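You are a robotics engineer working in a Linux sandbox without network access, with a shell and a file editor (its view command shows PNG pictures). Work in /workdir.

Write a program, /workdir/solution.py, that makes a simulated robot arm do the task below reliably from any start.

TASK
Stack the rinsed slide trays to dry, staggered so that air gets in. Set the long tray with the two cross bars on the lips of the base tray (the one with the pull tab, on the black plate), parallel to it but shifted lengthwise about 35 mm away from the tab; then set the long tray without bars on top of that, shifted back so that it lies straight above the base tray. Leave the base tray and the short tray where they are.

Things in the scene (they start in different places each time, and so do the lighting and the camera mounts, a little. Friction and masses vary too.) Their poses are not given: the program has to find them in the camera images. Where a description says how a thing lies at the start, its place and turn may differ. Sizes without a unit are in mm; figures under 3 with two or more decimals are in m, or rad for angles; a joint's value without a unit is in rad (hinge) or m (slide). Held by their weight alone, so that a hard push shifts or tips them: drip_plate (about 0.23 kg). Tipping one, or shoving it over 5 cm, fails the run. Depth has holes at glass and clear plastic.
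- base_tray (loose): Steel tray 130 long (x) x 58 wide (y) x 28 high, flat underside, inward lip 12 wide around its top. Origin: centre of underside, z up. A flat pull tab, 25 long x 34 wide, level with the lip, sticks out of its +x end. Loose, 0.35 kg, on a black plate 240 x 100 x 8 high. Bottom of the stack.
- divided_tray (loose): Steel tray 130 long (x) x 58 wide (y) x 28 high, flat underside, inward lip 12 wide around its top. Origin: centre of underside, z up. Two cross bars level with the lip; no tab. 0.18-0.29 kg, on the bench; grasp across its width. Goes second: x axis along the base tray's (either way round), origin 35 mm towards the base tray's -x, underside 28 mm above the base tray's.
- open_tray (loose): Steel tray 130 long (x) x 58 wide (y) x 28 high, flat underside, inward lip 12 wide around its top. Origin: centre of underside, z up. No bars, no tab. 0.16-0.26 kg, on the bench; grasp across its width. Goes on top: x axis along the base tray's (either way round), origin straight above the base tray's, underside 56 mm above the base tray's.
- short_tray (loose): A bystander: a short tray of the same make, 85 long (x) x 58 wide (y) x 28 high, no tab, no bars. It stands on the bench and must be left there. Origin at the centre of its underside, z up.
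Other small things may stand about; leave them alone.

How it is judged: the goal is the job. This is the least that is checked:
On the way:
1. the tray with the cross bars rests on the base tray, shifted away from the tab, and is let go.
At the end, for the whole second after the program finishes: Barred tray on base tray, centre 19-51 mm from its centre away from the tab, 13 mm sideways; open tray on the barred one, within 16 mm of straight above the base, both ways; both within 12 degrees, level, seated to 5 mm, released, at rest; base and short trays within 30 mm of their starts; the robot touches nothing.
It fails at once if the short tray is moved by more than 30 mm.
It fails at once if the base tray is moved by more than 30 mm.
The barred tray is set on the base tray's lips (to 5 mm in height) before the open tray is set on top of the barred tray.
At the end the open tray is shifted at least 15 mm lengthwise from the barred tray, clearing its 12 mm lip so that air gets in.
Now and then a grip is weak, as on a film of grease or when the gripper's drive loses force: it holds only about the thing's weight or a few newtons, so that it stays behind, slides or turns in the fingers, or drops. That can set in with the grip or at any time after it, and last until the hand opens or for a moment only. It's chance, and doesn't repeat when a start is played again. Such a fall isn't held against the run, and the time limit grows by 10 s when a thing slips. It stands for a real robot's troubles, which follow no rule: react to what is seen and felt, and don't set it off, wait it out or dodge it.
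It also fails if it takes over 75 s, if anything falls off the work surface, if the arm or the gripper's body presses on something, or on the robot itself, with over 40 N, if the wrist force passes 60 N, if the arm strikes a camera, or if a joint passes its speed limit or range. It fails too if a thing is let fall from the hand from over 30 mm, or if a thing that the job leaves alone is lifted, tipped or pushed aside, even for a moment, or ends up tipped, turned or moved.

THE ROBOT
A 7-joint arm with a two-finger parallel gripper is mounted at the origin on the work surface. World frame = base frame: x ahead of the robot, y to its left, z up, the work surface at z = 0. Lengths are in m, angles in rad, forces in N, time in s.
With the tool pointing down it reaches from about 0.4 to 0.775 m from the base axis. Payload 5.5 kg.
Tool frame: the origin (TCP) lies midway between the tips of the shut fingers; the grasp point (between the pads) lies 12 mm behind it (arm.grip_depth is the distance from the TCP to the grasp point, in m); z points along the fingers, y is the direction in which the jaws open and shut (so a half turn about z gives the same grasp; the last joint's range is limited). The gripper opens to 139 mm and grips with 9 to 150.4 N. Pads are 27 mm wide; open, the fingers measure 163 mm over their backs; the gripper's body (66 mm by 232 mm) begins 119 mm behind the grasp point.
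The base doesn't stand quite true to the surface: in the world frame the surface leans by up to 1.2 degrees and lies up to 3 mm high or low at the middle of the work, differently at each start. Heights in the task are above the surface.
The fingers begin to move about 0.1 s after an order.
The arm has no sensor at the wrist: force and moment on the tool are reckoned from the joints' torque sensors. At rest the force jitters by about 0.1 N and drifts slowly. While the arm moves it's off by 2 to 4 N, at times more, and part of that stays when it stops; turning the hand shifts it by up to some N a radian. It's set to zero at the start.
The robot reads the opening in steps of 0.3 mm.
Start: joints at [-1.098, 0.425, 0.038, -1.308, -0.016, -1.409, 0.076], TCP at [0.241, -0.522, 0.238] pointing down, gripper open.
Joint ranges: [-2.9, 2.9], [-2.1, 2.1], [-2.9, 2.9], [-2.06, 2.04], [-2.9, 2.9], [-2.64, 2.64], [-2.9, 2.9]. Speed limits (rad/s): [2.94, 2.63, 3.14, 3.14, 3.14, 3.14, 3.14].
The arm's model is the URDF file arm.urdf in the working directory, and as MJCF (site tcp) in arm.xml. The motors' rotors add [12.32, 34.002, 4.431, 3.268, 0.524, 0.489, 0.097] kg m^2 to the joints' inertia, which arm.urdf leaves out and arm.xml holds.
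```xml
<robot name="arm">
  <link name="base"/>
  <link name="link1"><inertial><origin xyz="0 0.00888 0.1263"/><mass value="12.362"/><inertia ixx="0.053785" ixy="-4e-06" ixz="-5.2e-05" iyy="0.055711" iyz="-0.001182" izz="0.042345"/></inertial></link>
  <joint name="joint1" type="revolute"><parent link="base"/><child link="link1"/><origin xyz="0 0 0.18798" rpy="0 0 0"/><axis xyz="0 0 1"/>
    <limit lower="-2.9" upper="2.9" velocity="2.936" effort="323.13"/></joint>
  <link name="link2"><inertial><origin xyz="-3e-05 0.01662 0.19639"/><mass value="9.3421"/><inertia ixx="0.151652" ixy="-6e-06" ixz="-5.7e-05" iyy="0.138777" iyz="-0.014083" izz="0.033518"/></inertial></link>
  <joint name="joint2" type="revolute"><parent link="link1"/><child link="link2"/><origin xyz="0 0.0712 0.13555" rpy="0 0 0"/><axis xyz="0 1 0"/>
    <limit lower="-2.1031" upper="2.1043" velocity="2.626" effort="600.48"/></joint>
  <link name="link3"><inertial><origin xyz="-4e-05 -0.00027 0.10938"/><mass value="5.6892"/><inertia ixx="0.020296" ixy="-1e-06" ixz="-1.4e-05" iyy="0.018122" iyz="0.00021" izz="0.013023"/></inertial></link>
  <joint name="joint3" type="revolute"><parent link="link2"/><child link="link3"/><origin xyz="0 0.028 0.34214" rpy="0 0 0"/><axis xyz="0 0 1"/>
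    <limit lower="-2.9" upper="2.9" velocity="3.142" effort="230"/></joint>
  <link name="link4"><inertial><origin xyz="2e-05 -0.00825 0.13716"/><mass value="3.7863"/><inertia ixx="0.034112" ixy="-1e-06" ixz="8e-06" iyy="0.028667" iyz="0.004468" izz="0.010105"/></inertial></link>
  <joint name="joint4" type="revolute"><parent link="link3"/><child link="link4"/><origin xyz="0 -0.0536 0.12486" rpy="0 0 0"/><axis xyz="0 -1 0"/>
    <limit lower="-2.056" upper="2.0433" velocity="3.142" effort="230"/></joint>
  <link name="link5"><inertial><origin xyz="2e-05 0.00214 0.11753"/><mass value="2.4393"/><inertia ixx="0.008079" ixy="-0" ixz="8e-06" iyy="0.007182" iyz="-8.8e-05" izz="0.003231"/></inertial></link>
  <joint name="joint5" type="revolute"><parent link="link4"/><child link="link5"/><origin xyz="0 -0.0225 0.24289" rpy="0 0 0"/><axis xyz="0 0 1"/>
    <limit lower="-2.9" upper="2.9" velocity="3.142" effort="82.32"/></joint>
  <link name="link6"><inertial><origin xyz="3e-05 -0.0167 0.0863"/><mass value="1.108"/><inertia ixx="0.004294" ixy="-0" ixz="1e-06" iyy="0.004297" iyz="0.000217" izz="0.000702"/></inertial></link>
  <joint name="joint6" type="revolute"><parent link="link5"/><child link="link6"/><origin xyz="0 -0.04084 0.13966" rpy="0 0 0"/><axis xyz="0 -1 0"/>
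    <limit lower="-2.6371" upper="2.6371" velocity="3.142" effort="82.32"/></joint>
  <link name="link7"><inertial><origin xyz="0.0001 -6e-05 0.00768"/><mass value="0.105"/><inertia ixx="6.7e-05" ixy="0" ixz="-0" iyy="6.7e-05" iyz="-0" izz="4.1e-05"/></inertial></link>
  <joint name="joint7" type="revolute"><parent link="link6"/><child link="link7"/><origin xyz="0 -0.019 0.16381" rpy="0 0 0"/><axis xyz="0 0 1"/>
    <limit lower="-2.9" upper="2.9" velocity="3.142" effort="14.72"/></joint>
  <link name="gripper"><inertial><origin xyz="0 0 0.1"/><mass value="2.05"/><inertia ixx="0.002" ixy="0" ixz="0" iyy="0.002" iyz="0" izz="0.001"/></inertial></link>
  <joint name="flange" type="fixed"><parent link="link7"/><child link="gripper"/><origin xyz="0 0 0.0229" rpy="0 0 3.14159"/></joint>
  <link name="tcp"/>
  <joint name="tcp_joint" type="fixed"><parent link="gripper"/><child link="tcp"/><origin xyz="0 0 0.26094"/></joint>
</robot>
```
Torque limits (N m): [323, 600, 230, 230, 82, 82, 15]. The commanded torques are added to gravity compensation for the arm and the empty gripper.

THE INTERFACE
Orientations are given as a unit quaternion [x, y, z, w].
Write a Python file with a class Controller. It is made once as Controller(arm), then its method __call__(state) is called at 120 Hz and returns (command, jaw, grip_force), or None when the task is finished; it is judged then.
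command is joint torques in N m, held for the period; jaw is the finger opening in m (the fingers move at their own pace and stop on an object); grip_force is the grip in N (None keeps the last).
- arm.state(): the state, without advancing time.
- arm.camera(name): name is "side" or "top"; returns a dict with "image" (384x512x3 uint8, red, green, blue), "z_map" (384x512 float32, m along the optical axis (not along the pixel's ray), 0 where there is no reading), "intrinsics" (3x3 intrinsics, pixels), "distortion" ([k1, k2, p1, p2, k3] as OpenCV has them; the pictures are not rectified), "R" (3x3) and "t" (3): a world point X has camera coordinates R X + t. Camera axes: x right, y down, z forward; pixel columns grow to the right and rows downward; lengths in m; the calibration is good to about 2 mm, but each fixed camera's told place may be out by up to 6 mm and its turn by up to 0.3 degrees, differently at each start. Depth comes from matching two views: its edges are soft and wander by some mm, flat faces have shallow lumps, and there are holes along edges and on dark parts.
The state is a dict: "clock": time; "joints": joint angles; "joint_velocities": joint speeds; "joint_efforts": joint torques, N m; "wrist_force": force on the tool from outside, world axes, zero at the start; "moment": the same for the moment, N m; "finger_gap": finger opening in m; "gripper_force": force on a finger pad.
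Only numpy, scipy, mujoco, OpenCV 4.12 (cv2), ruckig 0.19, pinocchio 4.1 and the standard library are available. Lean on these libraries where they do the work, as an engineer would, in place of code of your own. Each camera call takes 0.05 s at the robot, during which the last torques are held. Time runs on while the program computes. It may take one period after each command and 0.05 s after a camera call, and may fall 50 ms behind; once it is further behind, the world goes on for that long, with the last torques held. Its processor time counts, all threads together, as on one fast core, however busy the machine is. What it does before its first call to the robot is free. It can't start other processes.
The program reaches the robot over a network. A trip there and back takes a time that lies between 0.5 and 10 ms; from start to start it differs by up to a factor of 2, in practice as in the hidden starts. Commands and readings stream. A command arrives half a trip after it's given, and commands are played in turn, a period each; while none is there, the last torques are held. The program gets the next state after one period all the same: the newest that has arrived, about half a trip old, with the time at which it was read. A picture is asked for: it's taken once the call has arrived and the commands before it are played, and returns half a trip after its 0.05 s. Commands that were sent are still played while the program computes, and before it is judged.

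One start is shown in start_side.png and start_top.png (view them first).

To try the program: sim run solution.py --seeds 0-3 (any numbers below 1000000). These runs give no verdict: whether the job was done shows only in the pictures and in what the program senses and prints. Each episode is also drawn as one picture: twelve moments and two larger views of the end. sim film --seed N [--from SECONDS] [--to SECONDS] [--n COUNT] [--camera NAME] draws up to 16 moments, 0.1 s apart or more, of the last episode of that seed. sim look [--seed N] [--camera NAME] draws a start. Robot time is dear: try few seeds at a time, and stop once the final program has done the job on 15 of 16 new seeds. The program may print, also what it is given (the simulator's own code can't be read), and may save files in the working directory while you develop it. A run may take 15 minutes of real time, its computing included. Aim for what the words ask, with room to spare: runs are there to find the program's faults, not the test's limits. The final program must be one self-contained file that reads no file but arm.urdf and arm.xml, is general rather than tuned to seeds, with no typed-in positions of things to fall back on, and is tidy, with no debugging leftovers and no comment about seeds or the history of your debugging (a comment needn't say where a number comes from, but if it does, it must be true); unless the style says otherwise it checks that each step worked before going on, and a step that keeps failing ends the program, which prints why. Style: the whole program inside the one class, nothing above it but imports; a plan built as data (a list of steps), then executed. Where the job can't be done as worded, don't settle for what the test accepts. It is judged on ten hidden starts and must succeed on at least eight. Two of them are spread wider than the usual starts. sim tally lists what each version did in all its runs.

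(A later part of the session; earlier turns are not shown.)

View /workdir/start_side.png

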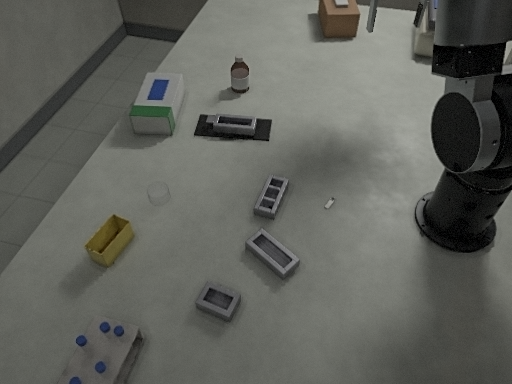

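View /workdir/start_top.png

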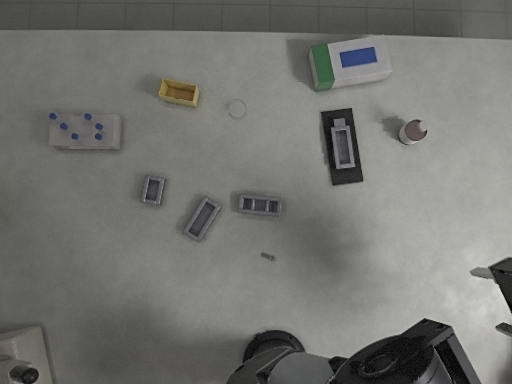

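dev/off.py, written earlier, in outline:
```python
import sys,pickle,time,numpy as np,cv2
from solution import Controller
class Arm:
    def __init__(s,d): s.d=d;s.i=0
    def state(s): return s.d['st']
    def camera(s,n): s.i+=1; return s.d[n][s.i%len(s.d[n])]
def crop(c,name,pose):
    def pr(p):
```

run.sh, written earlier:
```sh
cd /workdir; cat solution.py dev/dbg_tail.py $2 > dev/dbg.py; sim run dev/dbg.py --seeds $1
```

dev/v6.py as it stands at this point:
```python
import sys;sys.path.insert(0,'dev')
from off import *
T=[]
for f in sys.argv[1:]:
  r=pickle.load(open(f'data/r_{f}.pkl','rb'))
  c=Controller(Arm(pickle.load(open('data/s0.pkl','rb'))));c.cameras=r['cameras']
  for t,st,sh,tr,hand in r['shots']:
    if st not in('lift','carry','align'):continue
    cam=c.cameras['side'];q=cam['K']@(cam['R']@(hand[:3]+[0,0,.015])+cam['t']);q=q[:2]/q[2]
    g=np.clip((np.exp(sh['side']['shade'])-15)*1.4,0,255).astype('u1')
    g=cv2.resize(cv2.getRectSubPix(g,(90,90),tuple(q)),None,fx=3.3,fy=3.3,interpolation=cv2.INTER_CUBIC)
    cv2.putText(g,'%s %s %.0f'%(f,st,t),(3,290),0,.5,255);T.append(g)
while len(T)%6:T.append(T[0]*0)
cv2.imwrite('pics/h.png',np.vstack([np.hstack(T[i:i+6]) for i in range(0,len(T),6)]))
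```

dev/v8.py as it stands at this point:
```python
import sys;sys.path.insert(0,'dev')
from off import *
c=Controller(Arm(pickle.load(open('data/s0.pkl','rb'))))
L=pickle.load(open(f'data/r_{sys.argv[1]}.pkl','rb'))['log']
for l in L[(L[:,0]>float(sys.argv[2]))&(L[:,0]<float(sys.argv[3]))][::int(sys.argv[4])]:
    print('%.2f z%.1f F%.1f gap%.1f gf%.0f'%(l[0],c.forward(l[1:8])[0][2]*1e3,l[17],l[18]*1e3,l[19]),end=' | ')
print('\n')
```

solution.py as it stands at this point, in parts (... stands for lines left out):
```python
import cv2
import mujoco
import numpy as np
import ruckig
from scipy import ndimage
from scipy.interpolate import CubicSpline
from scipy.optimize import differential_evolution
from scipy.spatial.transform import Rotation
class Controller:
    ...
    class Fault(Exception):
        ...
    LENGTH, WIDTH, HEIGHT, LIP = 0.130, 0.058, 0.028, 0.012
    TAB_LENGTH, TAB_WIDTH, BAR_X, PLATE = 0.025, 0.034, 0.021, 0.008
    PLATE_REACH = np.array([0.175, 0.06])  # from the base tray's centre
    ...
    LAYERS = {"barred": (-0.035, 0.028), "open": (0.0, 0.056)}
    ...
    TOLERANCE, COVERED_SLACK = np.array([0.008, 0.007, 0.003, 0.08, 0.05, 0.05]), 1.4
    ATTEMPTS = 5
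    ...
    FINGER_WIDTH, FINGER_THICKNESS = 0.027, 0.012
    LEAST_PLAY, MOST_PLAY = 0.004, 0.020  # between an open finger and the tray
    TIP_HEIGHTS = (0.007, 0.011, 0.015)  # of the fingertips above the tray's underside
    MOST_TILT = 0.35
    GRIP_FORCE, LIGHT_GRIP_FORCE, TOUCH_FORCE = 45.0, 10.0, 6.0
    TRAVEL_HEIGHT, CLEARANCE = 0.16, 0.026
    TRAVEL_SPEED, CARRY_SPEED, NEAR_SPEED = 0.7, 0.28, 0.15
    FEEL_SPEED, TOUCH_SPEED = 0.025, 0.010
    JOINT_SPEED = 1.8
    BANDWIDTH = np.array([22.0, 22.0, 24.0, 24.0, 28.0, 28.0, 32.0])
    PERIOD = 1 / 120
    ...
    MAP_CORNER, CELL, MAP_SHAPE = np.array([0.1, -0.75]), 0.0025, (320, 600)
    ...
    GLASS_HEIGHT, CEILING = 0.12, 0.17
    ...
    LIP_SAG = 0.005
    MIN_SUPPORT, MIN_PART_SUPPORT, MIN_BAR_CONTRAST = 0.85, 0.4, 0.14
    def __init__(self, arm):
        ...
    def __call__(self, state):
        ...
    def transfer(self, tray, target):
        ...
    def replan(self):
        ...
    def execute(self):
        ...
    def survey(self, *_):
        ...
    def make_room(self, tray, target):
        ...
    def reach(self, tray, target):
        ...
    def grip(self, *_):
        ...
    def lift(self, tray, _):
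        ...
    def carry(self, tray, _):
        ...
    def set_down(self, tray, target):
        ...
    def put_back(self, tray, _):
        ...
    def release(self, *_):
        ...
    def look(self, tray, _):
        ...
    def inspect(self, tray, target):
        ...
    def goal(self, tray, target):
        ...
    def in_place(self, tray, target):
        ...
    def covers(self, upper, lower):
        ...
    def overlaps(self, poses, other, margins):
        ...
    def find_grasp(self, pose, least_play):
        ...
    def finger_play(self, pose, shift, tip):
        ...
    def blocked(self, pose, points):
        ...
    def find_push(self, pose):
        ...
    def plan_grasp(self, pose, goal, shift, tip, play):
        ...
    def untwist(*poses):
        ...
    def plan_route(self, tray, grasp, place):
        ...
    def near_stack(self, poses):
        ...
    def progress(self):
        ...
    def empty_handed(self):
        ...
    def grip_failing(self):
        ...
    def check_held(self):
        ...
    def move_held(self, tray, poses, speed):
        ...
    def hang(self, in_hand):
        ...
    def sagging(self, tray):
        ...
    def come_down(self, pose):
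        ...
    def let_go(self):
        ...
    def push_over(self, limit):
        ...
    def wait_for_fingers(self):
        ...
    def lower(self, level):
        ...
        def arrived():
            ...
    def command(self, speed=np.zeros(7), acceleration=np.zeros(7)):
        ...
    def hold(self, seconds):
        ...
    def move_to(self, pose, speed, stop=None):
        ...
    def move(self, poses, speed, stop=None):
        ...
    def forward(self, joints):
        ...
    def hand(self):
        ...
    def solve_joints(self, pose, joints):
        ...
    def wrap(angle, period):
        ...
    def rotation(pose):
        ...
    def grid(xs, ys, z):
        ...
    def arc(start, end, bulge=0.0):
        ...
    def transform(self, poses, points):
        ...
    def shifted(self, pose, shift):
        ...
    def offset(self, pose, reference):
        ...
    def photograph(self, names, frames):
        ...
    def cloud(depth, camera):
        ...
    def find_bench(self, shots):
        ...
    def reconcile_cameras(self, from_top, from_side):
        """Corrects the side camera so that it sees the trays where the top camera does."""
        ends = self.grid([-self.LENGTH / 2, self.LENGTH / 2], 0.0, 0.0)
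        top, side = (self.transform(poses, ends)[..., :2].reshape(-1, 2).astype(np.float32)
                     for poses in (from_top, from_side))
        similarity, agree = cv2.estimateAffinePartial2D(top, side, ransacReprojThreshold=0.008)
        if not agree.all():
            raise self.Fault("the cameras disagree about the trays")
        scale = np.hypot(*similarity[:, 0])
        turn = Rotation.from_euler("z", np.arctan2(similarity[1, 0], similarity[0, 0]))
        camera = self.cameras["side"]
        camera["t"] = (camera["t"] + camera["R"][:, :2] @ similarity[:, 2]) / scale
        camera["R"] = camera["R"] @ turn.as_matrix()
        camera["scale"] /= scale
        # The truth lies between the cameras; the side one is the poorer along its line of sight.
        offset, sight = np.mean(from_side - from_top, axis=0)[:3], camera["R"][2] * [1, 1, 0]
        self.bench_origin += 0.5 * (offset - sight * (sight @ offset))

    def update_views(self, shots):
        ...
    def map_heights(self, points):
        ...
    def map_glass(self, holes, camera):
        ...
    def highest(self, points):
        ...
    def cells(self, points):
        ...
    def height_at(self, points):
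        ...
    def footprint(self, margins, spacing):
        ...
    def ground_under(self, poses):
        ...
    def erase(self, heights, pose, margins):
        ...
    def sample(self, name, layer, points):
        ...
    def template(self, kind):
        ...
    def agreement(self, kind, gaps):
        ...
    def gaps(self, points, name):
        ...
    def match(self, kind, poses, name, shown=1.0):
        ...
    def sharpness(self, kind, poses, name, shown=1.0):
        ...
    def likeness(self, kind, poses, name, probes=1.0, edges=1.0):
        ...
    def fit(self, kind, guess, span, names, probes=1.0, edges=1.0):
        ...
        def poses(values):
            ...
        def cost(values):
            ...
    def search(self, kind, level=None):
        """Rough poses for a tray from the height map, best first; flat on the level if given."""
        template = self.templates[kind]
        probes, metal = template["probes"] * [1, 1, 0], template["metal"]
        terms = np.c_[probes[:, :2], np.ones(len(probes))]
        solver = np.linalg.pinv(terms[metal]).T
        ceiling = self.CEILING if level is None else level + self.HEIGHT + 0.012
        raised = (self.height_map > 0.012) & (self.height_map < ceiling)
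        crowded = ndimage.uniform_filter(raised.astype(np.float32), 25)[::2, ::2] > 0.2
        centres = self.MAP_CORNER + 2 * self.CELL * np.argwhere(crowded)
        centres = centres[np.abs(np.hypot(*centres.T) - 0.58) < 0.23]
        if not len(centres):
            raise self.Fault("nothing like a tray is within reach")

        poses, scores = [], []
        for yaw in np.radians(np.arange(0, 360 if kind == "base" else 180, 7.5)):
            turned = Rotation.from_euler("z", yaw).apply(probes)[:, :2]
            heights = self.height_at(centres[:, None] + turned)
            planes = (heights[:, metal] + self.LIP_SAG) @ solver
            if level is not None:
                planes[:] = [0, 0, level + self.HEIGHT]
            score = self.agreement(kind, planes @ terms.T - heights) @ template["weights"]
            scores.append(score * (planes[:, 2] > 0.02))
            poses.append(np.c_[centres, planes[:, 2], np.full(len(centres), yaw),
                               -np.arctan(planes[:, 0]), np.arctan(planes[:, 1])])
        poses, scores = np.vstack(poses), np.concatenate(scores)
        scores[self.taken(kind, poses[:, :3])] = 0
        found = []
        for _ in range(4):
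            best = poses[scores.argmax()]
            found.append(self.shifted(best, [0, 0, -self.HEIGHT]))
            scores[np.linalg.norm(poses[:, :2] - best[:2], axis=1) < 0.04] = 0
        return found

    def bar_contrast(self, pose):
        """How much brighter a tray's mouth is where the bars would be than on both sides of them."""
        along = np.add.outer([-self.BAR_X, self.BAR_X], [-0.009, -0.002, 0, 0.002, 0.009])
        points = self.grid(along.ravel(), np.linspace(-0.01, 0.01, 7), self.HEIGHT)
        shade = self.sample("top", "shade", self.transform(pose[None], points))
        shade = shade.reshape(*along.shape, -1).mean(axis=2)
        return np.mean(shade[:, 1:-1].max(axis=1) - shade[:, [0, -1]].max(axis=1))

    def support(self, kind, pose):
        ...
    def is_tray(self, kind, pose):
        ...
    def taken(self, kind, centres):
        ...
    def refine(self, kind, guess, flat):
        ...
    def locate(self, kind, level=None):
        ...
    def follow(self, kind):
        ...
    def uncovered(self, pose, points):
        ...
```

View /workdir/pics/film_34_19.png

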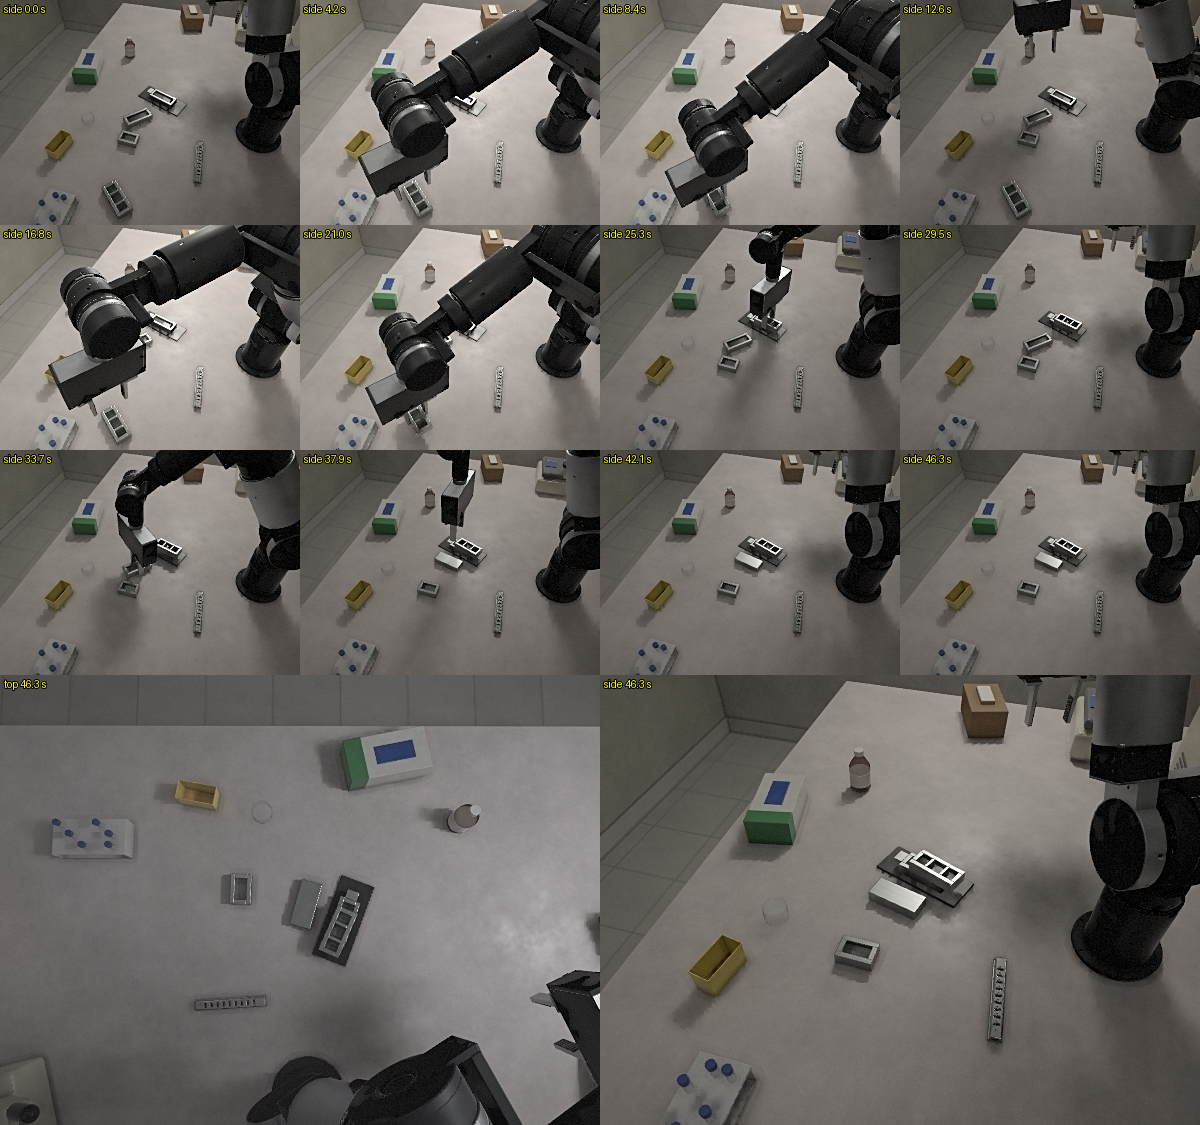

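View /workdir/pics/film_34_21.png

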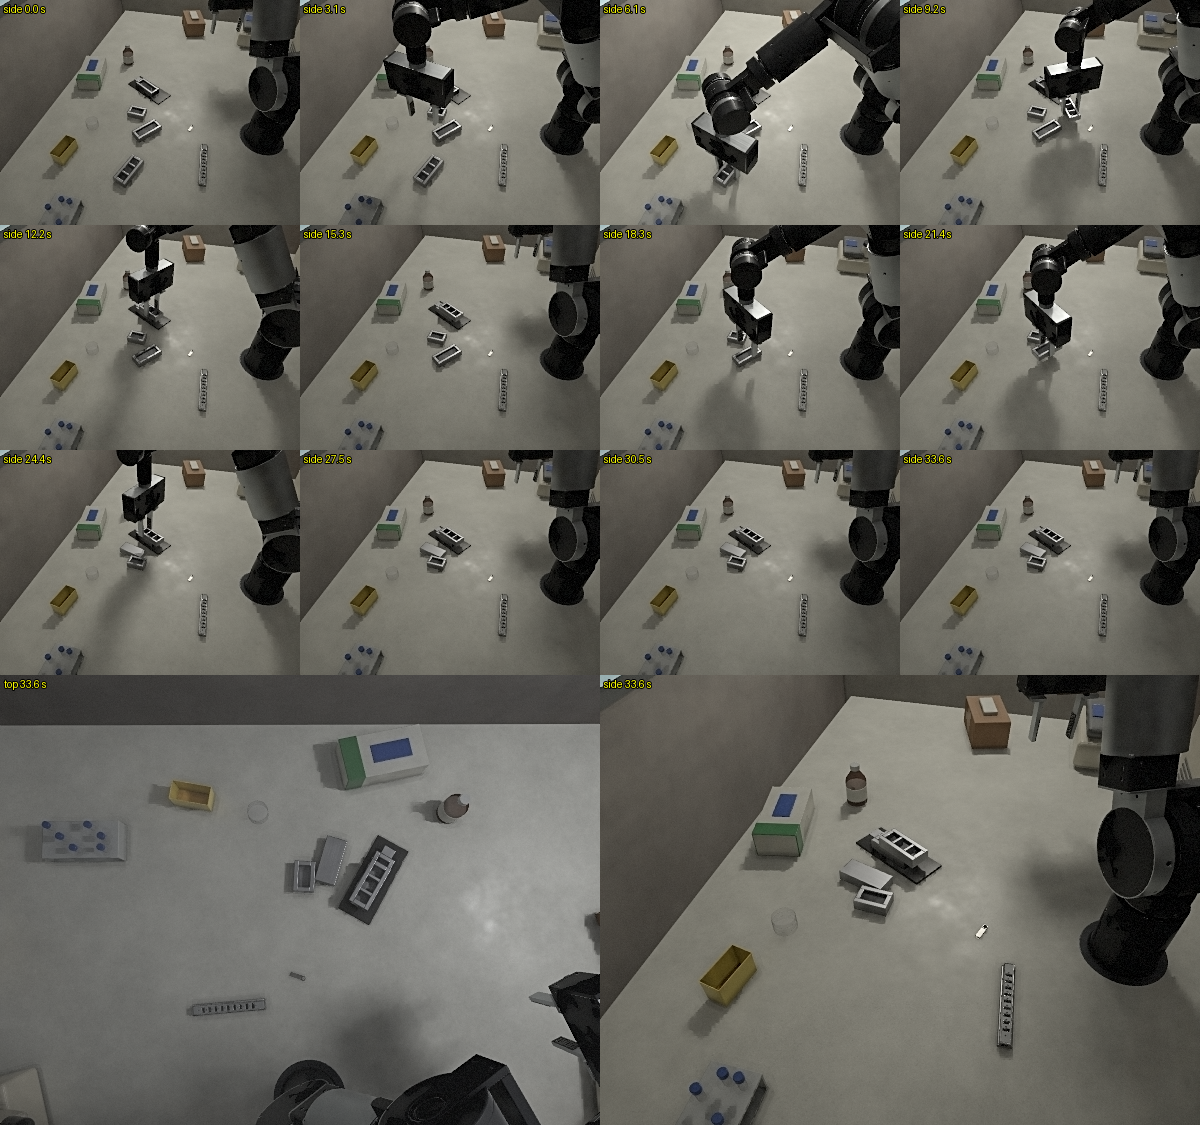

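```bash
cd /workdir; cat > dev/v11.py <<'E'
import sys;sys.path.insert(0,'dev')
from off import *
for f in('473150','548969'):
  r=pickle.load(open(f'data/r_{f}.pkl','rb'))
  c=Controller(Arm(pickle.load(open('data/s0.pkl','rb'))));c.cameras=r['cameras']
  for t,st,sh,tr,hand in [x for x in r['shots'] if x[1]=='look'][:2]:
    c.update_views(sh);c.trays=dict(tr);list(c.locate('barred'));p=c.trays['barred']
    q=c.shifted(p,[0,0,.014]);q[5]=np.clip(q[5],-.35,.35);q=c.shifted(q,[0,0,-.014])
    print(p,c.find_grasp(p,.001),c.find_grasp(q,.001))
E
python3 dev/v11.py; awk 'length>100{print FNR": "length}' solution.py; sed -n 1,520p solution.py
```

```text
[ 0.499 -0.098  0.027  0.123 -0.006 -0.748] None (np.float64(0.0), 0.007, [np.float64(0.019499999999999983), np.float64(0.019499999999999983)])
[ 0.499 -0.098  0.027  0.129 -0.012 -0.728] None (np.float64(0.0), 0.007, [np.float64(0.019499999999999983), np.float64(0.019499999999999983)])
[ 0.561 -0.265  0.006  3.017 -0.009  0.211] (np.float64(0.024000000000000007), 0.015, [np.float64(0.004499999999999995), np.float64(0.019499999999999983)]) (np.float64(0.024000000000000007), 0.015, [np.float64(0.004499999999999995), np.float64(0.019499999999999983)])
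[ 0.561 -0.265  0.005  3.014 -0.014  0.197] (np.float64(0.036000000000000004), 0.015, [np.float64(0.019499999999999983), np.float64(0.019499999999999983)]) (np.float64(0.036000000000000004), 0.015, [np.float64(0.019499999999999983), np.float64(0.019499999999999983)])
262: 102
312: 101
863: 101
import cv2
import mujoco
import numpy as np
import ruckig
from scipy import ndimage
from scipy.interpolate import CubicSpline
from scipy.optimize import differential_evolution
from scipy.spatial.transform import Rotation


class Controller:
    """Stacks the barred tray and then the open tray, staggered, on the base tray.

    A pose is [x, y, z, yaw, pitch, roll] in the bench frame, whose plane z = 0 is the work
    surface. A tray's pose is that of the centre of its underside; the hand's is that of the TCP,
    pointing down when pitch and roll are zero. The steps of the plan are generators that yield
    one command a period and raise Fault when their check fails.
    """

    class Fault(Exception):
        """A step did not work."""

    # Trays (m).
    LENGTH, WIDTH, HEIGHT, LIP = 0.130, 0.058, 0.028, 0.012
    TAB_LENGTH, TAB_WIDTH, BAR_X, PLATE = 0.025, 0.034, 0.021, 0.008
    PLATE_REACH = np.array([0.175, 0.06])  # from the base tray's centre
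    # Each layer's shift along the base tray's x axis, and its height above the base tray.
    LAYERS = {"barred": (-0.035, 0.028), "open": (0.0, 0.056)}
    # A tray further than this from its goal pose is set down again. One that is already covered
    # is allowed somewhat more before the stack is taken apart.
    TOLERANCE, COVERED_SLACK = np.array([0.008, 0.007, 0.003, 0.08, 0.05, 0.05]), 1.4
    ATTEMPTS = 5

    # Hand and motion (m, N, m/s).
    FINGER_WIDTH, FINGER_THICKNESS = 0.027, 0.012
    LEAST_PLAY, MOST_PLAY = 0.004, 0.020  # between an open finger and the tray
    TIP_HEIGHTS = (0.007, 0.011, 0.015)  # of the fingertips above the tray's underside
    MOST_TILT = 0.35
    GRIP_FORCE, LIGHT_GRIP_FORCE, TOUCH_FORCE = 45.0, 10.0, 6.0
    TRAVEL_HEIGHT, CLEARANCE = 0.16, 0.026
    TRAVEL_SPEED, CARRY_SPEED, NEAR_SPEED = 0.7, 0.28, 0.15
    FEEL_SPEED, TOUCH_SPEED = 0.025, 0.010
    JOINT_SPEED = 1.8
    BANDWIDTH = np.array([22.0, 22.0, 24.0, 24.0, 28.0, 28.0, 32.0])
    PERIOD = 1 / 120

    # Height map of the bench within the arm's reach: its corner, cell size and cell counts.
    MAP_CORNER, CELL, MAP_SHAPE = np.array([0.1, -0.75]), 0.0025, (320, 600)
    # A large hole in the depth counts as glass this tall; what is over the ceiling is the arm.
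    GLASS_HEIGHT, CEILING = 0.12, 0.17
    # Soft depth edges make a narrow lip read low by about this much.
    LIP_SAG = 0.005
    MIN_SUPPORT, MIN_PART_SUPPORT, MIN_BAR_CONTRAST = 0.85, 0.4, 0.14

    def __init__(self, arm):
        cv2.setNumThreads(1)
        self.arm = arm
        self.model = mujoco.MjModel.from_xml_path("arm.xml")
        self.data = mujoco.MjData(self.model)
        self.tcp = self.model.site("tcp").id
        self.templates = {kind: self.template(kind) for kind in ("base", *self.LAYERS)}

        self.cameras, self.views, self.trays, self.found_at = {}, {}, {}, {}
        self.height_map = self.glass_map = None
        self.bench_turn, self.bench_origin = np.eye(3), np.zeros(3)

        self.state = arm.state()
        self.joints = np.array(self.state["joints"])
        self.elbow_swing = self.joints[2]
        self.integral = np.zeros(7)
        self.force = np.zeros(3)
        self.jaw, self.grip_force = self.state["finger_gap"], self.GRIP_FORCE
        self.gripping, self.firm_at = False, 0.0
        self.needed_play = self.LEAST_PLAY
        self.home = self.in_hand = self.opening = self.route = self.set_down_at = None

        self.plan = [(self.survey, None, None)]
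        for tray in self.LAYERS:
            self.plan += self.transfer(tray, "stack")
        self.commands = self.execute()

    def __call__(self, state):
        self.state = state
        self.force += 0.4 * (np.asarray(state["wrist_force"]) - self.force)
        if state["gripper_force"] > 0.7 * self.GRIP_FORCE:
            self.firm_at = state["clock"]
        return next(self.commands, None)

    # ---------------------------------------------------------------- the plan

    def transfer(self, tray, target):
        """The steps that take a tray to the "stack", or back to its place on the "bench"."""
        return [(step, tray, target) for step in (
            self.make_room, self.reach, self.grip, self.lift, self.carry, self.set_down,
            self.release, self.look, self.inspect)]

    def replan(self):
        """The steps that are left to do, given where the trays were last seen."""
        if self.in_place("barred", "stack"):
            return [] if self.in_place("open", "stack") else self.transfer("open", "stack")
        in_the_way = self.covers("open", "barred") or self.covers("open", "base")
        return ((self.transfer("open", "bench") if in_the_way else [])
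                + self.transfer("barred", "stack") + self.transfer("open", "stack"))

    def execute(self):
        """Runs the plan. After a fault it frees the hand, looks again and makes a new plan."""
        faults, recovering = {}, False
        while self.plan:
            step, tray, target = entry = self.plan[0]
            try:
                yield from step(tray, target)
                self.plan.pop(0)
            except self.Fault as fault:
                faults[entry] = faults.get(entry, 0) + 1
                print(f"{self.state['clock']:.1f} s: {step.__name__} ({tray or 'bench'}): {fault}")
                if faults[entry] == self.ATTEMPTS:
                    print(f"Giving up: {step.__name__} failed {self.ATTEMPTS} times: {fault}")
                    return
                if step != self.survey:
                    steps = () if step == self.inspect else (self.put_back, self.release, self.look)
                    self.plan, recovering = [(step, tray, target) for step in steps], True
            if recovering and not self.plan:
                self.plan, recovering = self.replan(), False
        print("The trays are stacked.")

    # ---------------------------------------------------------------- the steps

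    def survey(self, *_):
        """Finds the bench and the trays, and brings the two cameras into agreement."""
        shots = yield from self.photograph(("top", "side"), frames=4)
        self.find_bench(shots)
        self.update_views(shots)
        self.trays, seen = {}, []
        for kind in self.templates:
            yield from self.locate(kind, level=self.PLATE if kind == "base" else 0.0)
            seen.append(self.fit(kind, self.trays[kind], [0.024, 0.024, 0, 0.02, 0, 0], ["side"]))
        self.reconcile_cameras(np.array(list(self.trays.values())), np.array(seen))
        self.home, self.found_at = self.hand(), dict(self.trays)

    def make_room(self, tray, target):
        """Pushes a tray lengthwise out of a place that is too tight for the fingers."""
        pose = self.trays[tray]
        if self.find_grasp(pose, self.needed_play):
            return
        self.needed_play = self.LEAST_PLAY
        push = self.find_push(pose)
        if push:
            self.jaw = self.WIDTH - 3 * self.FINGER_THICKNESS
            yield from self.come_down(push[0])
            before = self.force.copy()
            yield from self.move_to(push[1], 2 * self.FEEL_SPEED,
                                    lambda: np.linalg.norm(self.force - before) > 10.0)
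            yield from self.move_to(self.hand() + 0.1 * (push[0] - push[1]), self.NEAR_SPEED)
            yield from self.release(tray, target)
            yield from self.look(tray, target)

    def reach(self, tray, target):
        """Brings the open fingers down on either side of the tray."""
        found = self.find_grasp(self.trays[tray], 0.001)
        if not found:
            raise self.Fault("there is no room for the fingers beside the tray")
        grasp, place = self.plan_grasp(self.trays[tray], self.goal(tray, target), *found)
        self.route = self.plan_route(tray, grasp, place)
        self.jaw = self.opening
        yield from self.come_down(grasp)

    def grip(self, *_):
        """Centres the tray with a light grip, then squeezes; grips anew if the force is missing."""
        for _ in range(2):
            self.gripping = True
            self.jaw, self.grip_force = self.WIDTH - 0.02, self.LIGHT_GRIP_FORCE
            yield from self.wait_for_fingers()
            self.grip_force = self.GRIP_FORCE
            yield from self.wait_for_fingers()
            self.check_held()
            if self.firm_at == self.state["clock"]:
                return
            yield from self.let_go()
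        raise self.Fault("the grip does not reach its force")

    def lift(self, tray, _):
        yield from self.move_held(tray, np.linspace(self.hand(), self.route[0], 8), self.NEAR_SPEED)

    def carry(self, tray, _):
        """Carries the tray to above its goal, checking how it hangs before it gets to the stack."""
        approach = self.route[:self.near_stack(self.route).argmax()]
        if len(approach) > 5:
            yield from self.move_held(tray, approach, self.CARRY_SPEED)
        yield from self.move(self.route[self.progress():], self.CARRY_SPEED, self.empty_handed)
        self.check_held()

    def set_down(self, tray, target):
        yield from self.lower(self.goal(tray, target)[2])
        self.check_held()
        self.set_down_at = self.hand()

    def put_back(self, tray, _):
        """Backs a held tray along its route to free bench, or to where it lay, and lowers it."""
        yield from self.hold(0.15)
        if not self.gripping or self.empty_handed():
            return
        back = self.route[self.progress()::-1]
        free = np.flatnonzero((self.ground_under(back) < 0.012) & ~self.near_stack(back))
        if len(free):
            back = back[:free[0] + 1]
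        yield from self.move(back, self.NEAR_SPEED, self.empty_handed)
        yield from self.lower(0.0 if len(free) else self.trays[tray][2])

    def release(self, *_):
        """Lets go and withdraws the hand from the cameras' view."""
        if self.gripping:
            yield from self.let_go()
        pose = self.hand()
        if pose[2] < self.TRAVEL_HEIGHT:
            pose = self.shifted(pose, [0, 0, self.TRAVEL_HEIGHT - pose[2]])
            yield from self.move_to(pose, self.TRAVEL_SPEED)
        yield from self.move(self.arc(pose, self.home), self.TRAVEL_SPEED)

    def look(self, tray, _):
        """Finds the tray that was handled, and follows the others if they were nudged."""
        hand, self.set_down_at = self.set_down_at, None
        self.update_views((yield from self.photograph(("top", "side"), frames=3)))
        yield from self.locate(tray)
        for kind in self.templates:
            if kind != tray:
                yield from self.follow(kind)
        if hand is not None:
            # The fingers had centred the tray, so an offset across them is the cameras' error.
            error = self.offset(self.trays[tray], hand)
            if abs(error[1]) < 0.016 and np.all(np.abs(error[3:]) < 0.05):
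                self.bench_origin -= self.bench_turn @ self.rotation(hand)[:, 1] * error[1]

    def inspect(self, tray, target):
        """Checks that the tray lies at its goal, and that the barred tray under it still does."""
        yield from self.hold(0.05)
        for layer in ("barred", tray) if target == "stack" else ():
            if not self.in_place(layer, target):
                error = self.offset(self.trays[layer], self.goal(layer, target))
                raise self.Fault(f"the {layer} tray is off by {np.round(error[:3] * 1000)} mm "
                                 f"and {np.round(np.degrees(error[3:]))} degrees")
        if target == "bench" and self.trays[tray][2] > self.PLATE:
            raise self.Fault(f"the {tray} tray is not on the bench")

    # ---------------------------------------------------------------- goals, grasps and routes

    def goal(self, tray, target):
        if target == "bench":
            return self.found_at[tray]
        shift, height = self.LAYERS[tray]
        return self.shifted(self.trays["base"], [shift, 0, height])

    def in_place(self, tray, target):
        slack = self.COVERED_SLACK if self.covers("open", tray) else 1.0
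        error = self.offset(self.trays[tray], self.goal(tray, target))
        return np.all(np.abs(error) < slack * self.TOLERANCE)

    def covers(self, upper, lower):
        upper, lower = self.trays[upper], self.trays[lower]
        return upper[2] > lower[2] and self.overlaps(upper[None], lower, [0, 0])[0]

    def overlaps(self, poses, other, margins):
        """For each pose, whether a tray there is within the margins of the other, seen from above."""
        points = self.transform(poses, self.footprint([0, 0], 0.01)) - other[:3]
        points = np.abs(points @ self.rotation(other))[..., :2] - margins
        return np.all(points < [self.LENGTH / 2, self.WIDTH / 2], axis=2).any(axis=1)

    def find_grasp(self, pose, least_play):
        """The deepest, most central grasp with room: its shift, tip height and play, or None."""
        options = []
        for shift in np.linspace(-0.048, 0.048, 9):
            for tip in self.TIP_HEIGHTS:
                play = self.finger_play(pose, shift, tip)
                if min(play) >= least_play:
                    merit = min(*play, 0.012) - 0.12 * abs(shift) - 0.3 * tip
                    options.append((merit, (shift, tip, play)))
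        return max(options)[1] if options else None

    def finger_play(self, pose, shift, tip):
        """The gap to leave between each finger and the tray: half of the spare room on its side."""
        along = shift + np.linspace(-1, 1, 15) * (self.FINGER_WIDTH / 2 + 0.006)
        out = np.arange(0.010, self.FINGER_THICKNESS + 2 * self.MOST_PLAY, 0.001)
        play = []
        for side in (1, -1):
            strip = self.grid(along, side * (self.WIDTH / 2 + out), tip)
            blocked = self.blocked(pose, strip).reshape(len(along), len(out)).sum(axis=0) > 1
            room = out[blocked.argmax()] if blocked.any() else out[-1]
            play.append((room - self.FINGER_THICKNESS) / 2)
        return play

    def blocked(self, pose, points):
        """Which of the points, in the pose's frame, lie in the bench or in something on it."""
        points = self.transform(pose[None], points)[0]
        # The plate is too thin to show surely in depth: it counts wherever it may reach.
        base = self.trays["base"]
        from_base = np.abs((points - base[:3]) @ self.rotation(base))[:, :2]
        floor = self.PLATE * np.all(from_base < self.PLATE_REACH, axis=1)
        return ((points[:, 2] < floor + 0.002)
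                | (self.height_at(points) > np.maximum(points[:, 2] + 0.002, 0.015)))

    def find_push(self, pose):
        """Hand poses that start and end the shortest lengthwise push into the open, or None."""
        across, tip = np.linspace(-0.018, 0.018, 9), self.TIP_HEIGHTS[-1]
        end = self.LENGTH / 2
        for distance in np.arange(0.03, 0.14, 0.02):
            for way in (1, -1):
                behind = self.grid(-way * (end + np.arange(0.012, 0.05, 0.004)), across, tip)
                ahead = self.grid(way * (end + 0.012 + np.arange(0, distance, 0.004)), across, 0.01)
                if (self.blocked(pose, np.vstack([behind, ahead])).sum() < 3 and self.find_grasp(
                        self.shifted(pose, [way * (distance - 0.015), 0, 0]), 0.012)):
                    contact = -way * (end + self.FINGER_WIDTH / 2)
                    start = self.shifted(pose, [contact - way * 0.014, 0, tip]) * [1, 1, 1, 1, 0, 0]
                    return self.untwist(start, self.shifted(start, [way * (distance + 0.014), 0, 0]))
        return None

    def plan_grasp(self, pose, goal, shift, tip, play):
        """The hand's poses at the tray and at its goal; notes the opening and how the tray sits."""
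        grasp = self.shifted(pose, [shift, (play[0] - play[1]) / 2, tip])
        grasp[4:] = np.clip(grasp[4:], -self.MOST_TILT, self.MOST_TILT)
        place = np.r_[goal[:3], grasp[3] + self.wrap(goal[3] - grasp[3], np.pi), 0, 0]
        grasp, place = self.untwist(grasp, self.shifted(place, [shift, 0, tip]))
        self.opening = self.WIDTH + sum(play)
        self.in_hand = self.offset(pose, grasp) * [1, 0, 1, 0, 0, 0]
        self.in_hand[4] = pose[4] * np.sign(np.cos(pose[3] - grasp[3])) - grasp[4]
        return grasp, place

    @staticmethod
    def untwist(*poses):
        """The hand poses, given the half turns that keep the last joint nearest mid-range."""
        half_turns = round(np.mean([p[3] - np.arctan2(p[1], p[0]) for p in poses]) / np.pi)
        return [np.r_[p[:3], p[3] - half_turns * np.pi, p[4:] * (-1) ** half_turns] for p in poses]

    def plan_route(self, tray, grasp, place):
        """Hand poses from above the grasp to above the goal, round other things where possible."""
        # Neither the tray to be lifted nor the depth holes on the black plate are obstacles.
        self.erase(self.height_map, self.trays[tray], [0.012, 0.012])
        self.erase(self.glass_map, self.trays[tray], [0.02, 0.02])
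        self.erase(self.glass_map, self.trays["base"], [0.12, 0.055])
        routes = []
        for bulge in np.linspace(-0.2, 0.2, 11):
            route = self.arc(grasp, place, bulge)
            radius = np.hypot(route[3:-3, 0], route[3:-3, 1])
            if abs(bulge) > 0.01 and (radius.min() < 0.39 or radius.max() > 0.77):
                continue
            ground = self.ground_under(route)
            steps = np.linalg.norm(np.diff(route[:, :2], axis=0), axis=1)
            cost = steps @ (1 + 150 * np.maximum(ground[1:] - 0.012, 0))
            routes.append((cost, route, ground))
        _, route, ground = min(routes, key=lambda option: option[0])
        heights = ground + self.hang(self.in_hand)
        heights[[0, -1]] = np.maximum(heights[[0, -1]], [grasp[2], place[2]])
        heights = ndimage.gaussian_filter1d(ndimage.maximum_filter1d(heights, 9), 2, mode="nearest")
        route[:, 2] = heights + self.CLEARANCE
        return route

    def near_stack(self, poses):
        """For each pose, whether a tray there would be over the stack or close to it."""
        return self.overlaps(poses, self.trays["base"], [0.065, 0.035])

    def progress(self):
        """The index of the route's pose that the hand is nearest to."""
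        return np.linalg.norm(self.route[:, :2] - self.hand()[:2], axis=1).argmin()

    # ---------------------------------------------------------------- the tray in the hand

    def empty_handed(self):
        return abs(self.state["finger_gap"] - self.WIDTH) > 0.004

    def grip_failing(self):
        return self.empty_handed() or self.state["clock"] - self.firm_at > 0.25

    def check_held(self):
        if self.empty_handed():
            gap = 1000 * self.state["finger_gap"]
            raise self.Fault(f"the tray is not held: the fingers are {gap:.0f} mm apart")

    def move_held(self, tray, poses, speed):
        """Moves the tray, and checks by feel and by sight that it sits as it was gripped."""
        stopped = yield from self.move(poses, speed, self.grip_failing)
        self.check_held()
        if stopped:
            raise self.Fault("the grip lost its force")
        self.update_views((yield from self.photograph(("side",), frames=1)))
        sagging = self.sagging(tray)
        yield from self.hold(3 * self.PERIOD)
        self.check_held()
        if sagging:
            raise self.Fault("the tray has slid or turned in the fingers")

    def hang(self, in_hand):
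        """How far the lowest edge of a tray with that pose in the hand is below the fingertips."""
        return self.LENGTH / 2 * abs(np.sin(in_hand[4])) - in_hand[2]

    def sagging(self, tray):
        """Whether the side view clearly shows the held tray hanging lower than it should."""
        expected = self.shifted(self.hand(), self.in_hand[:3])
        expected[4] += self.in_hand[4]
        view = self.views["side"]
        hand = view["height"] > expected[2] + self.HEIGHT + 0.035
        hand = ndimage.binary_dilation(hand, iterations=3)
        view["shade"][hand] = view["height"][hand] = np.nan
        edges = self.transform(expected[None], self.templates[tray]["on"])
        if np.isfinite(self.sample("side", "shade", edges)).mean() < 0.35:
            return False
        firm = self.fit(tray, expected, [0.014, 0.014, 0, 0, 0, 0], ["side"])
        free = self.fit(tray, expected, [0.014, 0.014, 0.02, 0, 0.6, 0], ["side"])
        gain = np.diff(self.likeness(tray, np.array([firm, free]), "side"))[0]
        return gain > 0.08 and self.hang(self.offset(free, expected)) > self.CLEARANCE / 2

    def come_down(self, pose):
        """Travels to above the pose and descends to it, slowly and by feel among the trays."""
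        high = self.shifted(pose, [0, 0, max(self.TRAVEL_HEIGHT - pose[2], 0.05)])
        yield from self.move(self.arc(self.hand(), high), self.TRAVEL_SPEED)
        near = self.shifted(pose, [0, 0, self.HEIGHT + 0.004])
        fingers = self.grid(np.linspace(-0.022, 0.022, 12),
                            np.linspace(-1, 1, 40) * (self.jaw / 2 + 0.022), 0.0)
        tallest = self.height_at(self.transform(near[None], fingers)).max()
        near = self.shifted(near, [0, 0, max(tallest + 0.005 - near[2], 0)])
        yield from self.move_to(near, self.TRAVEL_SPEED)
        yield from self.hold(0.15)
        if (yield from self.move_to(pose, self.FEEL_SPEED, self.push_over(9.0))):
            self.needed_play += 0.008
            raise self.Fault("the fingers met something on the way down")

    def let_go(self):
        self.jaw = self.opening
        yield from self.wait_for_fingers()
        if self.state["finger_gap"] < self.WIDTH + 0.001:
            raise self.Fault("the fingers did not open")
        self.gripping = False

    def push_over(self, limit):
        """Returns a test for the upward force having grown by more than the limit from now."""
        before = self.force[2]
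        return lambda: self.force[2] - before > limit

    def wait_for_fingers(self):
        yield from self.hold(0.15)
        for _ in range(20):
            gap = self.state["finger_gap"]
            yield from self.hold(0.1)
            if abs(self.state["finger_gap"] - gap) < 0.0005:
                return

    def lower(self, level):
        """Lowers the held tray until its support is felt, or to a little under that level."""
        yield from self.hold(0.1)
        pushed = self.push_over(self.TOUCH_FORCE)

        def arrived():
            return pushed() or self.empty_handed()

        pose, seated = self.hand(), level - self.in_hand[2]
        pose[2] = min(pose[2], seated + 0.004)
        yield from self.move_to(pose, self.FEEL_SPEED, arrived)
        pose[2] = seated - 0.005
        yield from self.move_to(pose, self.TOUCH_SPEED, arrived)
        if self.hand()[2] > seated + 0.003:
            # In a light grip, a tray that came down on one end swings level.
            self.grip_force = self.LIGHT_GRIP_FORCE
            yield from self.hold(0.25)
            pose[2] = seated
            yield from self.move_to(pose, self.TOUCH_SPEED, arrived)

    # ---------------------------------------------------------------- motion

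    def command(self, speed=np.zeros(7), acceleration=np.zeros(7)):
        """Computed-torque PID command for the reference self.joints."""
        error = self.joints - self.state["joints"]
        rate = self.BANDWIDTH
        self.integral = np.clip(self.integral + 4.0 * error * self.PERIOD, -0.01, 0.01)
        wanted = (acceleration + rate ** 2 * (error + self.integral)
                  + 1.5 * rate * (speed - self.state["joint_velocities"]))
        self.data.qpos[:], self.data.qvel[:], self.data.qacc[:] = self.joints, speed, wanted
        self.model.opt.gravity[:] = 0
        mujoco.mj_inverse(self.model, self.data)
        return self.data.qfrc_inverse.copy(), self.jaw, self.grip_force

    def hold(self, seconds):
        for _ in range(round(seconds / self.PERIOD)):
            yield self.command()

    def move_to(self, pose, speed, stop=None):
        return (yield from self.move(np.linspace(self.hand(), pose, 8), speed, stop))

    def move(self, poses, speed, stop=None):
        """Follows the hand poses; brakes and returns True as soon as stop() holds."""
        if stop and stop():
            return True
        steps = np.linalg.norm(np.diff(poses, axis=0) * [1, 1, 1, 0.2, 0.3, 0.3], axis=1)
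        if steps.sum() < 1e-4:
            return False
        distance = np.r_[0, np.cumsum(steps)]
        knots = [self.joints]
        for pose in poses[1:]:
            knots.append(self.solve_joints(pose, knots[-1]))
        path = CubicSpline(distance, knots)

        request = ruckig.InputParameter(1)
        request.current_position, request.target_position = [0.0], [distance[-1]]
        request.max_velocity = [min(speed, self.JOINT_SPEED / np.abs(path(distance, 1)).max())]
        request.max_acceleration, request.max_jerk = [max(0.8, 2.5 * speed)], [12.0]
        timing = ruckig.Trajectory(1)
        ruckig.Ruckig(1).calculate(request, timing)

        yield from self.hold(3 * self.PERIOD)
        start, stopped = self.state["clock"], False
        while True:
            elapsed = min(self.state["clock"] - start, timing.duration)
            (s,), (v,), (a,) = timing.at_time(elapsed)
            self.joints = path(s)
            yield self.command(path(s, 1) * v, path(s, 1) * a + path(s, 2) * v * v)
            if elapsed >= timing.duration:
                return stopped
            if stop and not stopped and stop():
                request.control_interface = ruckig.ControlInterface.Velocity
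                request.current_position, request.current_velocity = [s], [v]
                request.current_acceleration = [a]
                request.max_acceleration, request.max_jerk = [2.0], [80.0]
                ruckig.Ruckig(1).calculate(request, timing)
                start, stopped = start + elapsed, True
```

```bash
cd /workdir; cat dev/hdr.py > dev/p8.py; cat >> dev/p8.py <<'E'
rep("if self.find_grasp(pose, self.needed_play):","if self.find_grasp(self.squared(pose), self.needed_play):")
rep("        found = self.find_grasp(self.trays[tray], 0.001)","        pose = self.squared(self.trays[tray])\n        found = self.find_grasp(pose, 0.001)")
rep("self.plan_grasp(self.trays[tray], self.goal","self.plan_grasp(pose, self.goal")
rep("    def find_grasp(",'''    def squared(self, pose):
        """A tray's pose once fingers of limited tilt have closed on it and taken out some roll."""
        centre = self.shifted(pose, [0, 0, self.HEIGHT / 2])
        centre[5] = np.clip(centre[5], -self.MOST_TILT, self.MOST_TILT)
        return self.shifted(centre, [0, 0, -self.HEIGHT / 2])

    def find_grasp(''')
rep("        grasp[4:] = np.clip(grasp[4:], -self","        grasp[4] = np.clip(grasp[4], -self")
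rep('''        grasp, place = self.untwist(grasp, self.shifted''','''        if max(abs(self.twist(p)) for p in self.untwist(grasp, place)) > self.MOST_TWIST:
            place[3] -= np.pi * np.sign(self.twist(place) - self.twist(grasp))
        grasp, place = self.untwist(grasp, self.shifted''')
rep('''    @staticmethod
    def untwist(*poses):''','''    @staticmethod
    def twist(pose):
        """The hand's yaw counted from its bearing, which is about what the last joint provides."""
        return pose[3] - np.arctan2(pose[1], pose[0])

    def untwist(self, *poses):''')
rep("[p[3] - np.arctan2(p[1], p[0]) for p in poses]","[self.twist(p) for p in poses]")
rep("    MOST_TILT = 0.35\n","    MOST_TILT, MOST_TWIST = 0.35, 2.4\n")
rep("(m, N, m/s)","(m, rad, N, s)")
rep("        steps = np.linalg.norm(np.diff(poses, axis=0) *","        poses = np.vstack([self.hand(), poses[1:]])\n        steps = np.linalg.norm(np.diff(poses, axis=0) *")
rep("        self.model.opt.gravity[:] = 0\n","")
rep("        self.data = mujoco.MjData(self.model)\n","        self.model.opt.gravity[:] = 0  # The robot adds its own gravity compensation.\n        self.data = mujoco.MjData(self.model)\n")
rep('''        if not agree.all():
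            raise self.Fault("the cameras disagree about the trays")
''','''        offset = np.median(from_side - from_top, axis=0)[:3]
        if agree.sum() < 4 or np.abs(similarity[:, :2] - np.eye(2)).max() > 0.025:
            similarity = np.c_[np.eye(2), offset[:2]]
''')
rep('offset, sight = np.mean(from_side - from_top, axis=0)[:3], camera["R"][2] * [1, 1, 0]','sight = camera["R"][2] * [1, 1, 0]')
rep("- 0.58) < 0.23]","- 0.58) < 0.25]")
rep("whether a tray there is within the margins of the other, seen from above.","whether a tray there is within the margins of the other in plan view.")
rep('''                    return self.untwist(start, self.shifted(start, [way * (distance + 0.014), 0, 0]))''','''                    finish = self.shifted(start, [way * (distance + 0.014), 0, 0])
                    return self.untwist(start, finish)''')
rep("where the bars would be than on both sides of them.","where the bars would be than beside them.")
rep('''        print("The trays are stacked.")
''','''        for tray in self.LAYERS:
            along, across = 1000 * self.offset(self.trays[tray], self.trays["base"])[:2]
            print(f"The {tray} tray is stacked: {along:+.0f} mm along the base tray, "
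                  f"{across:+.0f} mm across it.")
''')
open('solution.py','w').write(s)
E
python3 dev/p8.py; awk 'length>100{print FNR": "length}' solution.py
cat > dev/v12.py <<'E'
import sys;sys.path.insert(0,'dev')
from off import *
c=Controller(Arm(pickle.load(open('data/s0.pkl','rb'))));g=np.random.default_rng(0);home=c.hand();bad=0;Q=[]
for i in range(600):
    P=lambda r,b,z:np.array([r*np.cos(b),r*np.sin(b),z,g.uniform(0,6.3),0,0])
    a=P(g.uniform(.38,.79),g.uniform(-.2,.95),0);b=P(g.uniform(.37,.78),g.uniform(-.8,0),.036)
    gr,pl=c.plan_grasp(a,b,0,.007,[.02,.02]);up=np.array([0,0,1,0,0,0]);h1=gr+up*.153;h2=pl+up*.117
    q=c.joints
    try:
        for p in np.vstack([c.arc(home,h1)[::3],h1,gr,c.arc(gr+up*.03,pl+up*.05)[::3],pl,h2,c.arc(h2,home)[::3]]): q=c.solve_joints(p,q);Q.append(q)
    except c.Fault as e: bad+=1;print(e,q)
print(bad,np.min(Q,0),np.max(Q,0))
E
python3 dev/v12.py; sh dev/run.sh 17 dev/inject.py
```

```text
0 [-1.098  0.236 -0.684 -1.997 -0.034 -1.733 -2.531] [ 1.492  1.086  0.038 -0.34   0.466 -0.706  2.452]
seed 17: stopped at 75.00 s: out of time (75.0 s, 1.81 s of it while the program computed)
  peaks (forces smoothed over 0.04 s; joint_speed as a share of its limit): {'wrist_N': 16.44, 'joint_speed': 0.55}
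  printed:
    1.5 [ 543.8 -124.5    5.2] [458.5 324.1 135.1] [494.1  64.2  49.1]
    6.5 grip barred z 7.0 gap 57.9/97 gf 44.9 [-1.4  0.1  1.4]
    INJECT (np.str_('barred'), 0.0781773171187821) 9.775
    10.1 s: carry (barred): the tray is not held: the fingers are 64 mm apart
    14.3 look {'barred': array([ -7.5,  30.1,  -9.4,   2.1,  -0.6, -42.1])} m 0.98 bar 0.34
    18.8 s: grip (barred): the tray is not held: the fingers are 63 mm apart
    22.7 look {'barred': array([ -8.9,  53.4, -28.5,   2.1,   0.8, -14.6])} m 0.99 bar 0.44
    26.4 s: reach (barred): the fingers met something on the way down
    29.9 look {'barred': array([ -8.8,  53.6, -28.2,   2.3,   0.4, -14.7])} m 0.99 bar 0.44
    33.6 s: reach (barred): the fingers met something on the way down
    36.9 look {'barred': array([ -8.6,  53.4, -28.3,   2.7,  -0.2, -14.8])} m 0.99 bar 0.44
    45.2 look {'barred': array([ 19.7,  61.5, -30.1,   5.8,   0. ,  -9.6])} m 0.99 bar 0.44
    48.6 s: reach (barred): the fingers met something on the way down
    52.1 look {'barred': array([ 18.9,  63.1, -30. ,   5.6,   1.1, -10.7])} m 0.99 bar 0.42
    61.0 look {'barred': array([-36.5,  70.4, -36. ,  -1. ,   0. ,   0. ])} m 0.99 bar 0.43
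    65.3 grip barred z 11.0 gap 60.3/92 gf 44.0 [-1.2 -1.3  2.7]
    68.7 set_down barred z 45.5 gap 60.3/92 gf 44.1 [-2.4  0.1  7.1]
    72.3 look {'barred': array([ 0.5,  2.3,  0. , -0.9,  0. ,  0. ])} m 0.99 bar 0.39
seed 17 drawn, picture: /workdir/pics/film_35_17.png
1 run
```

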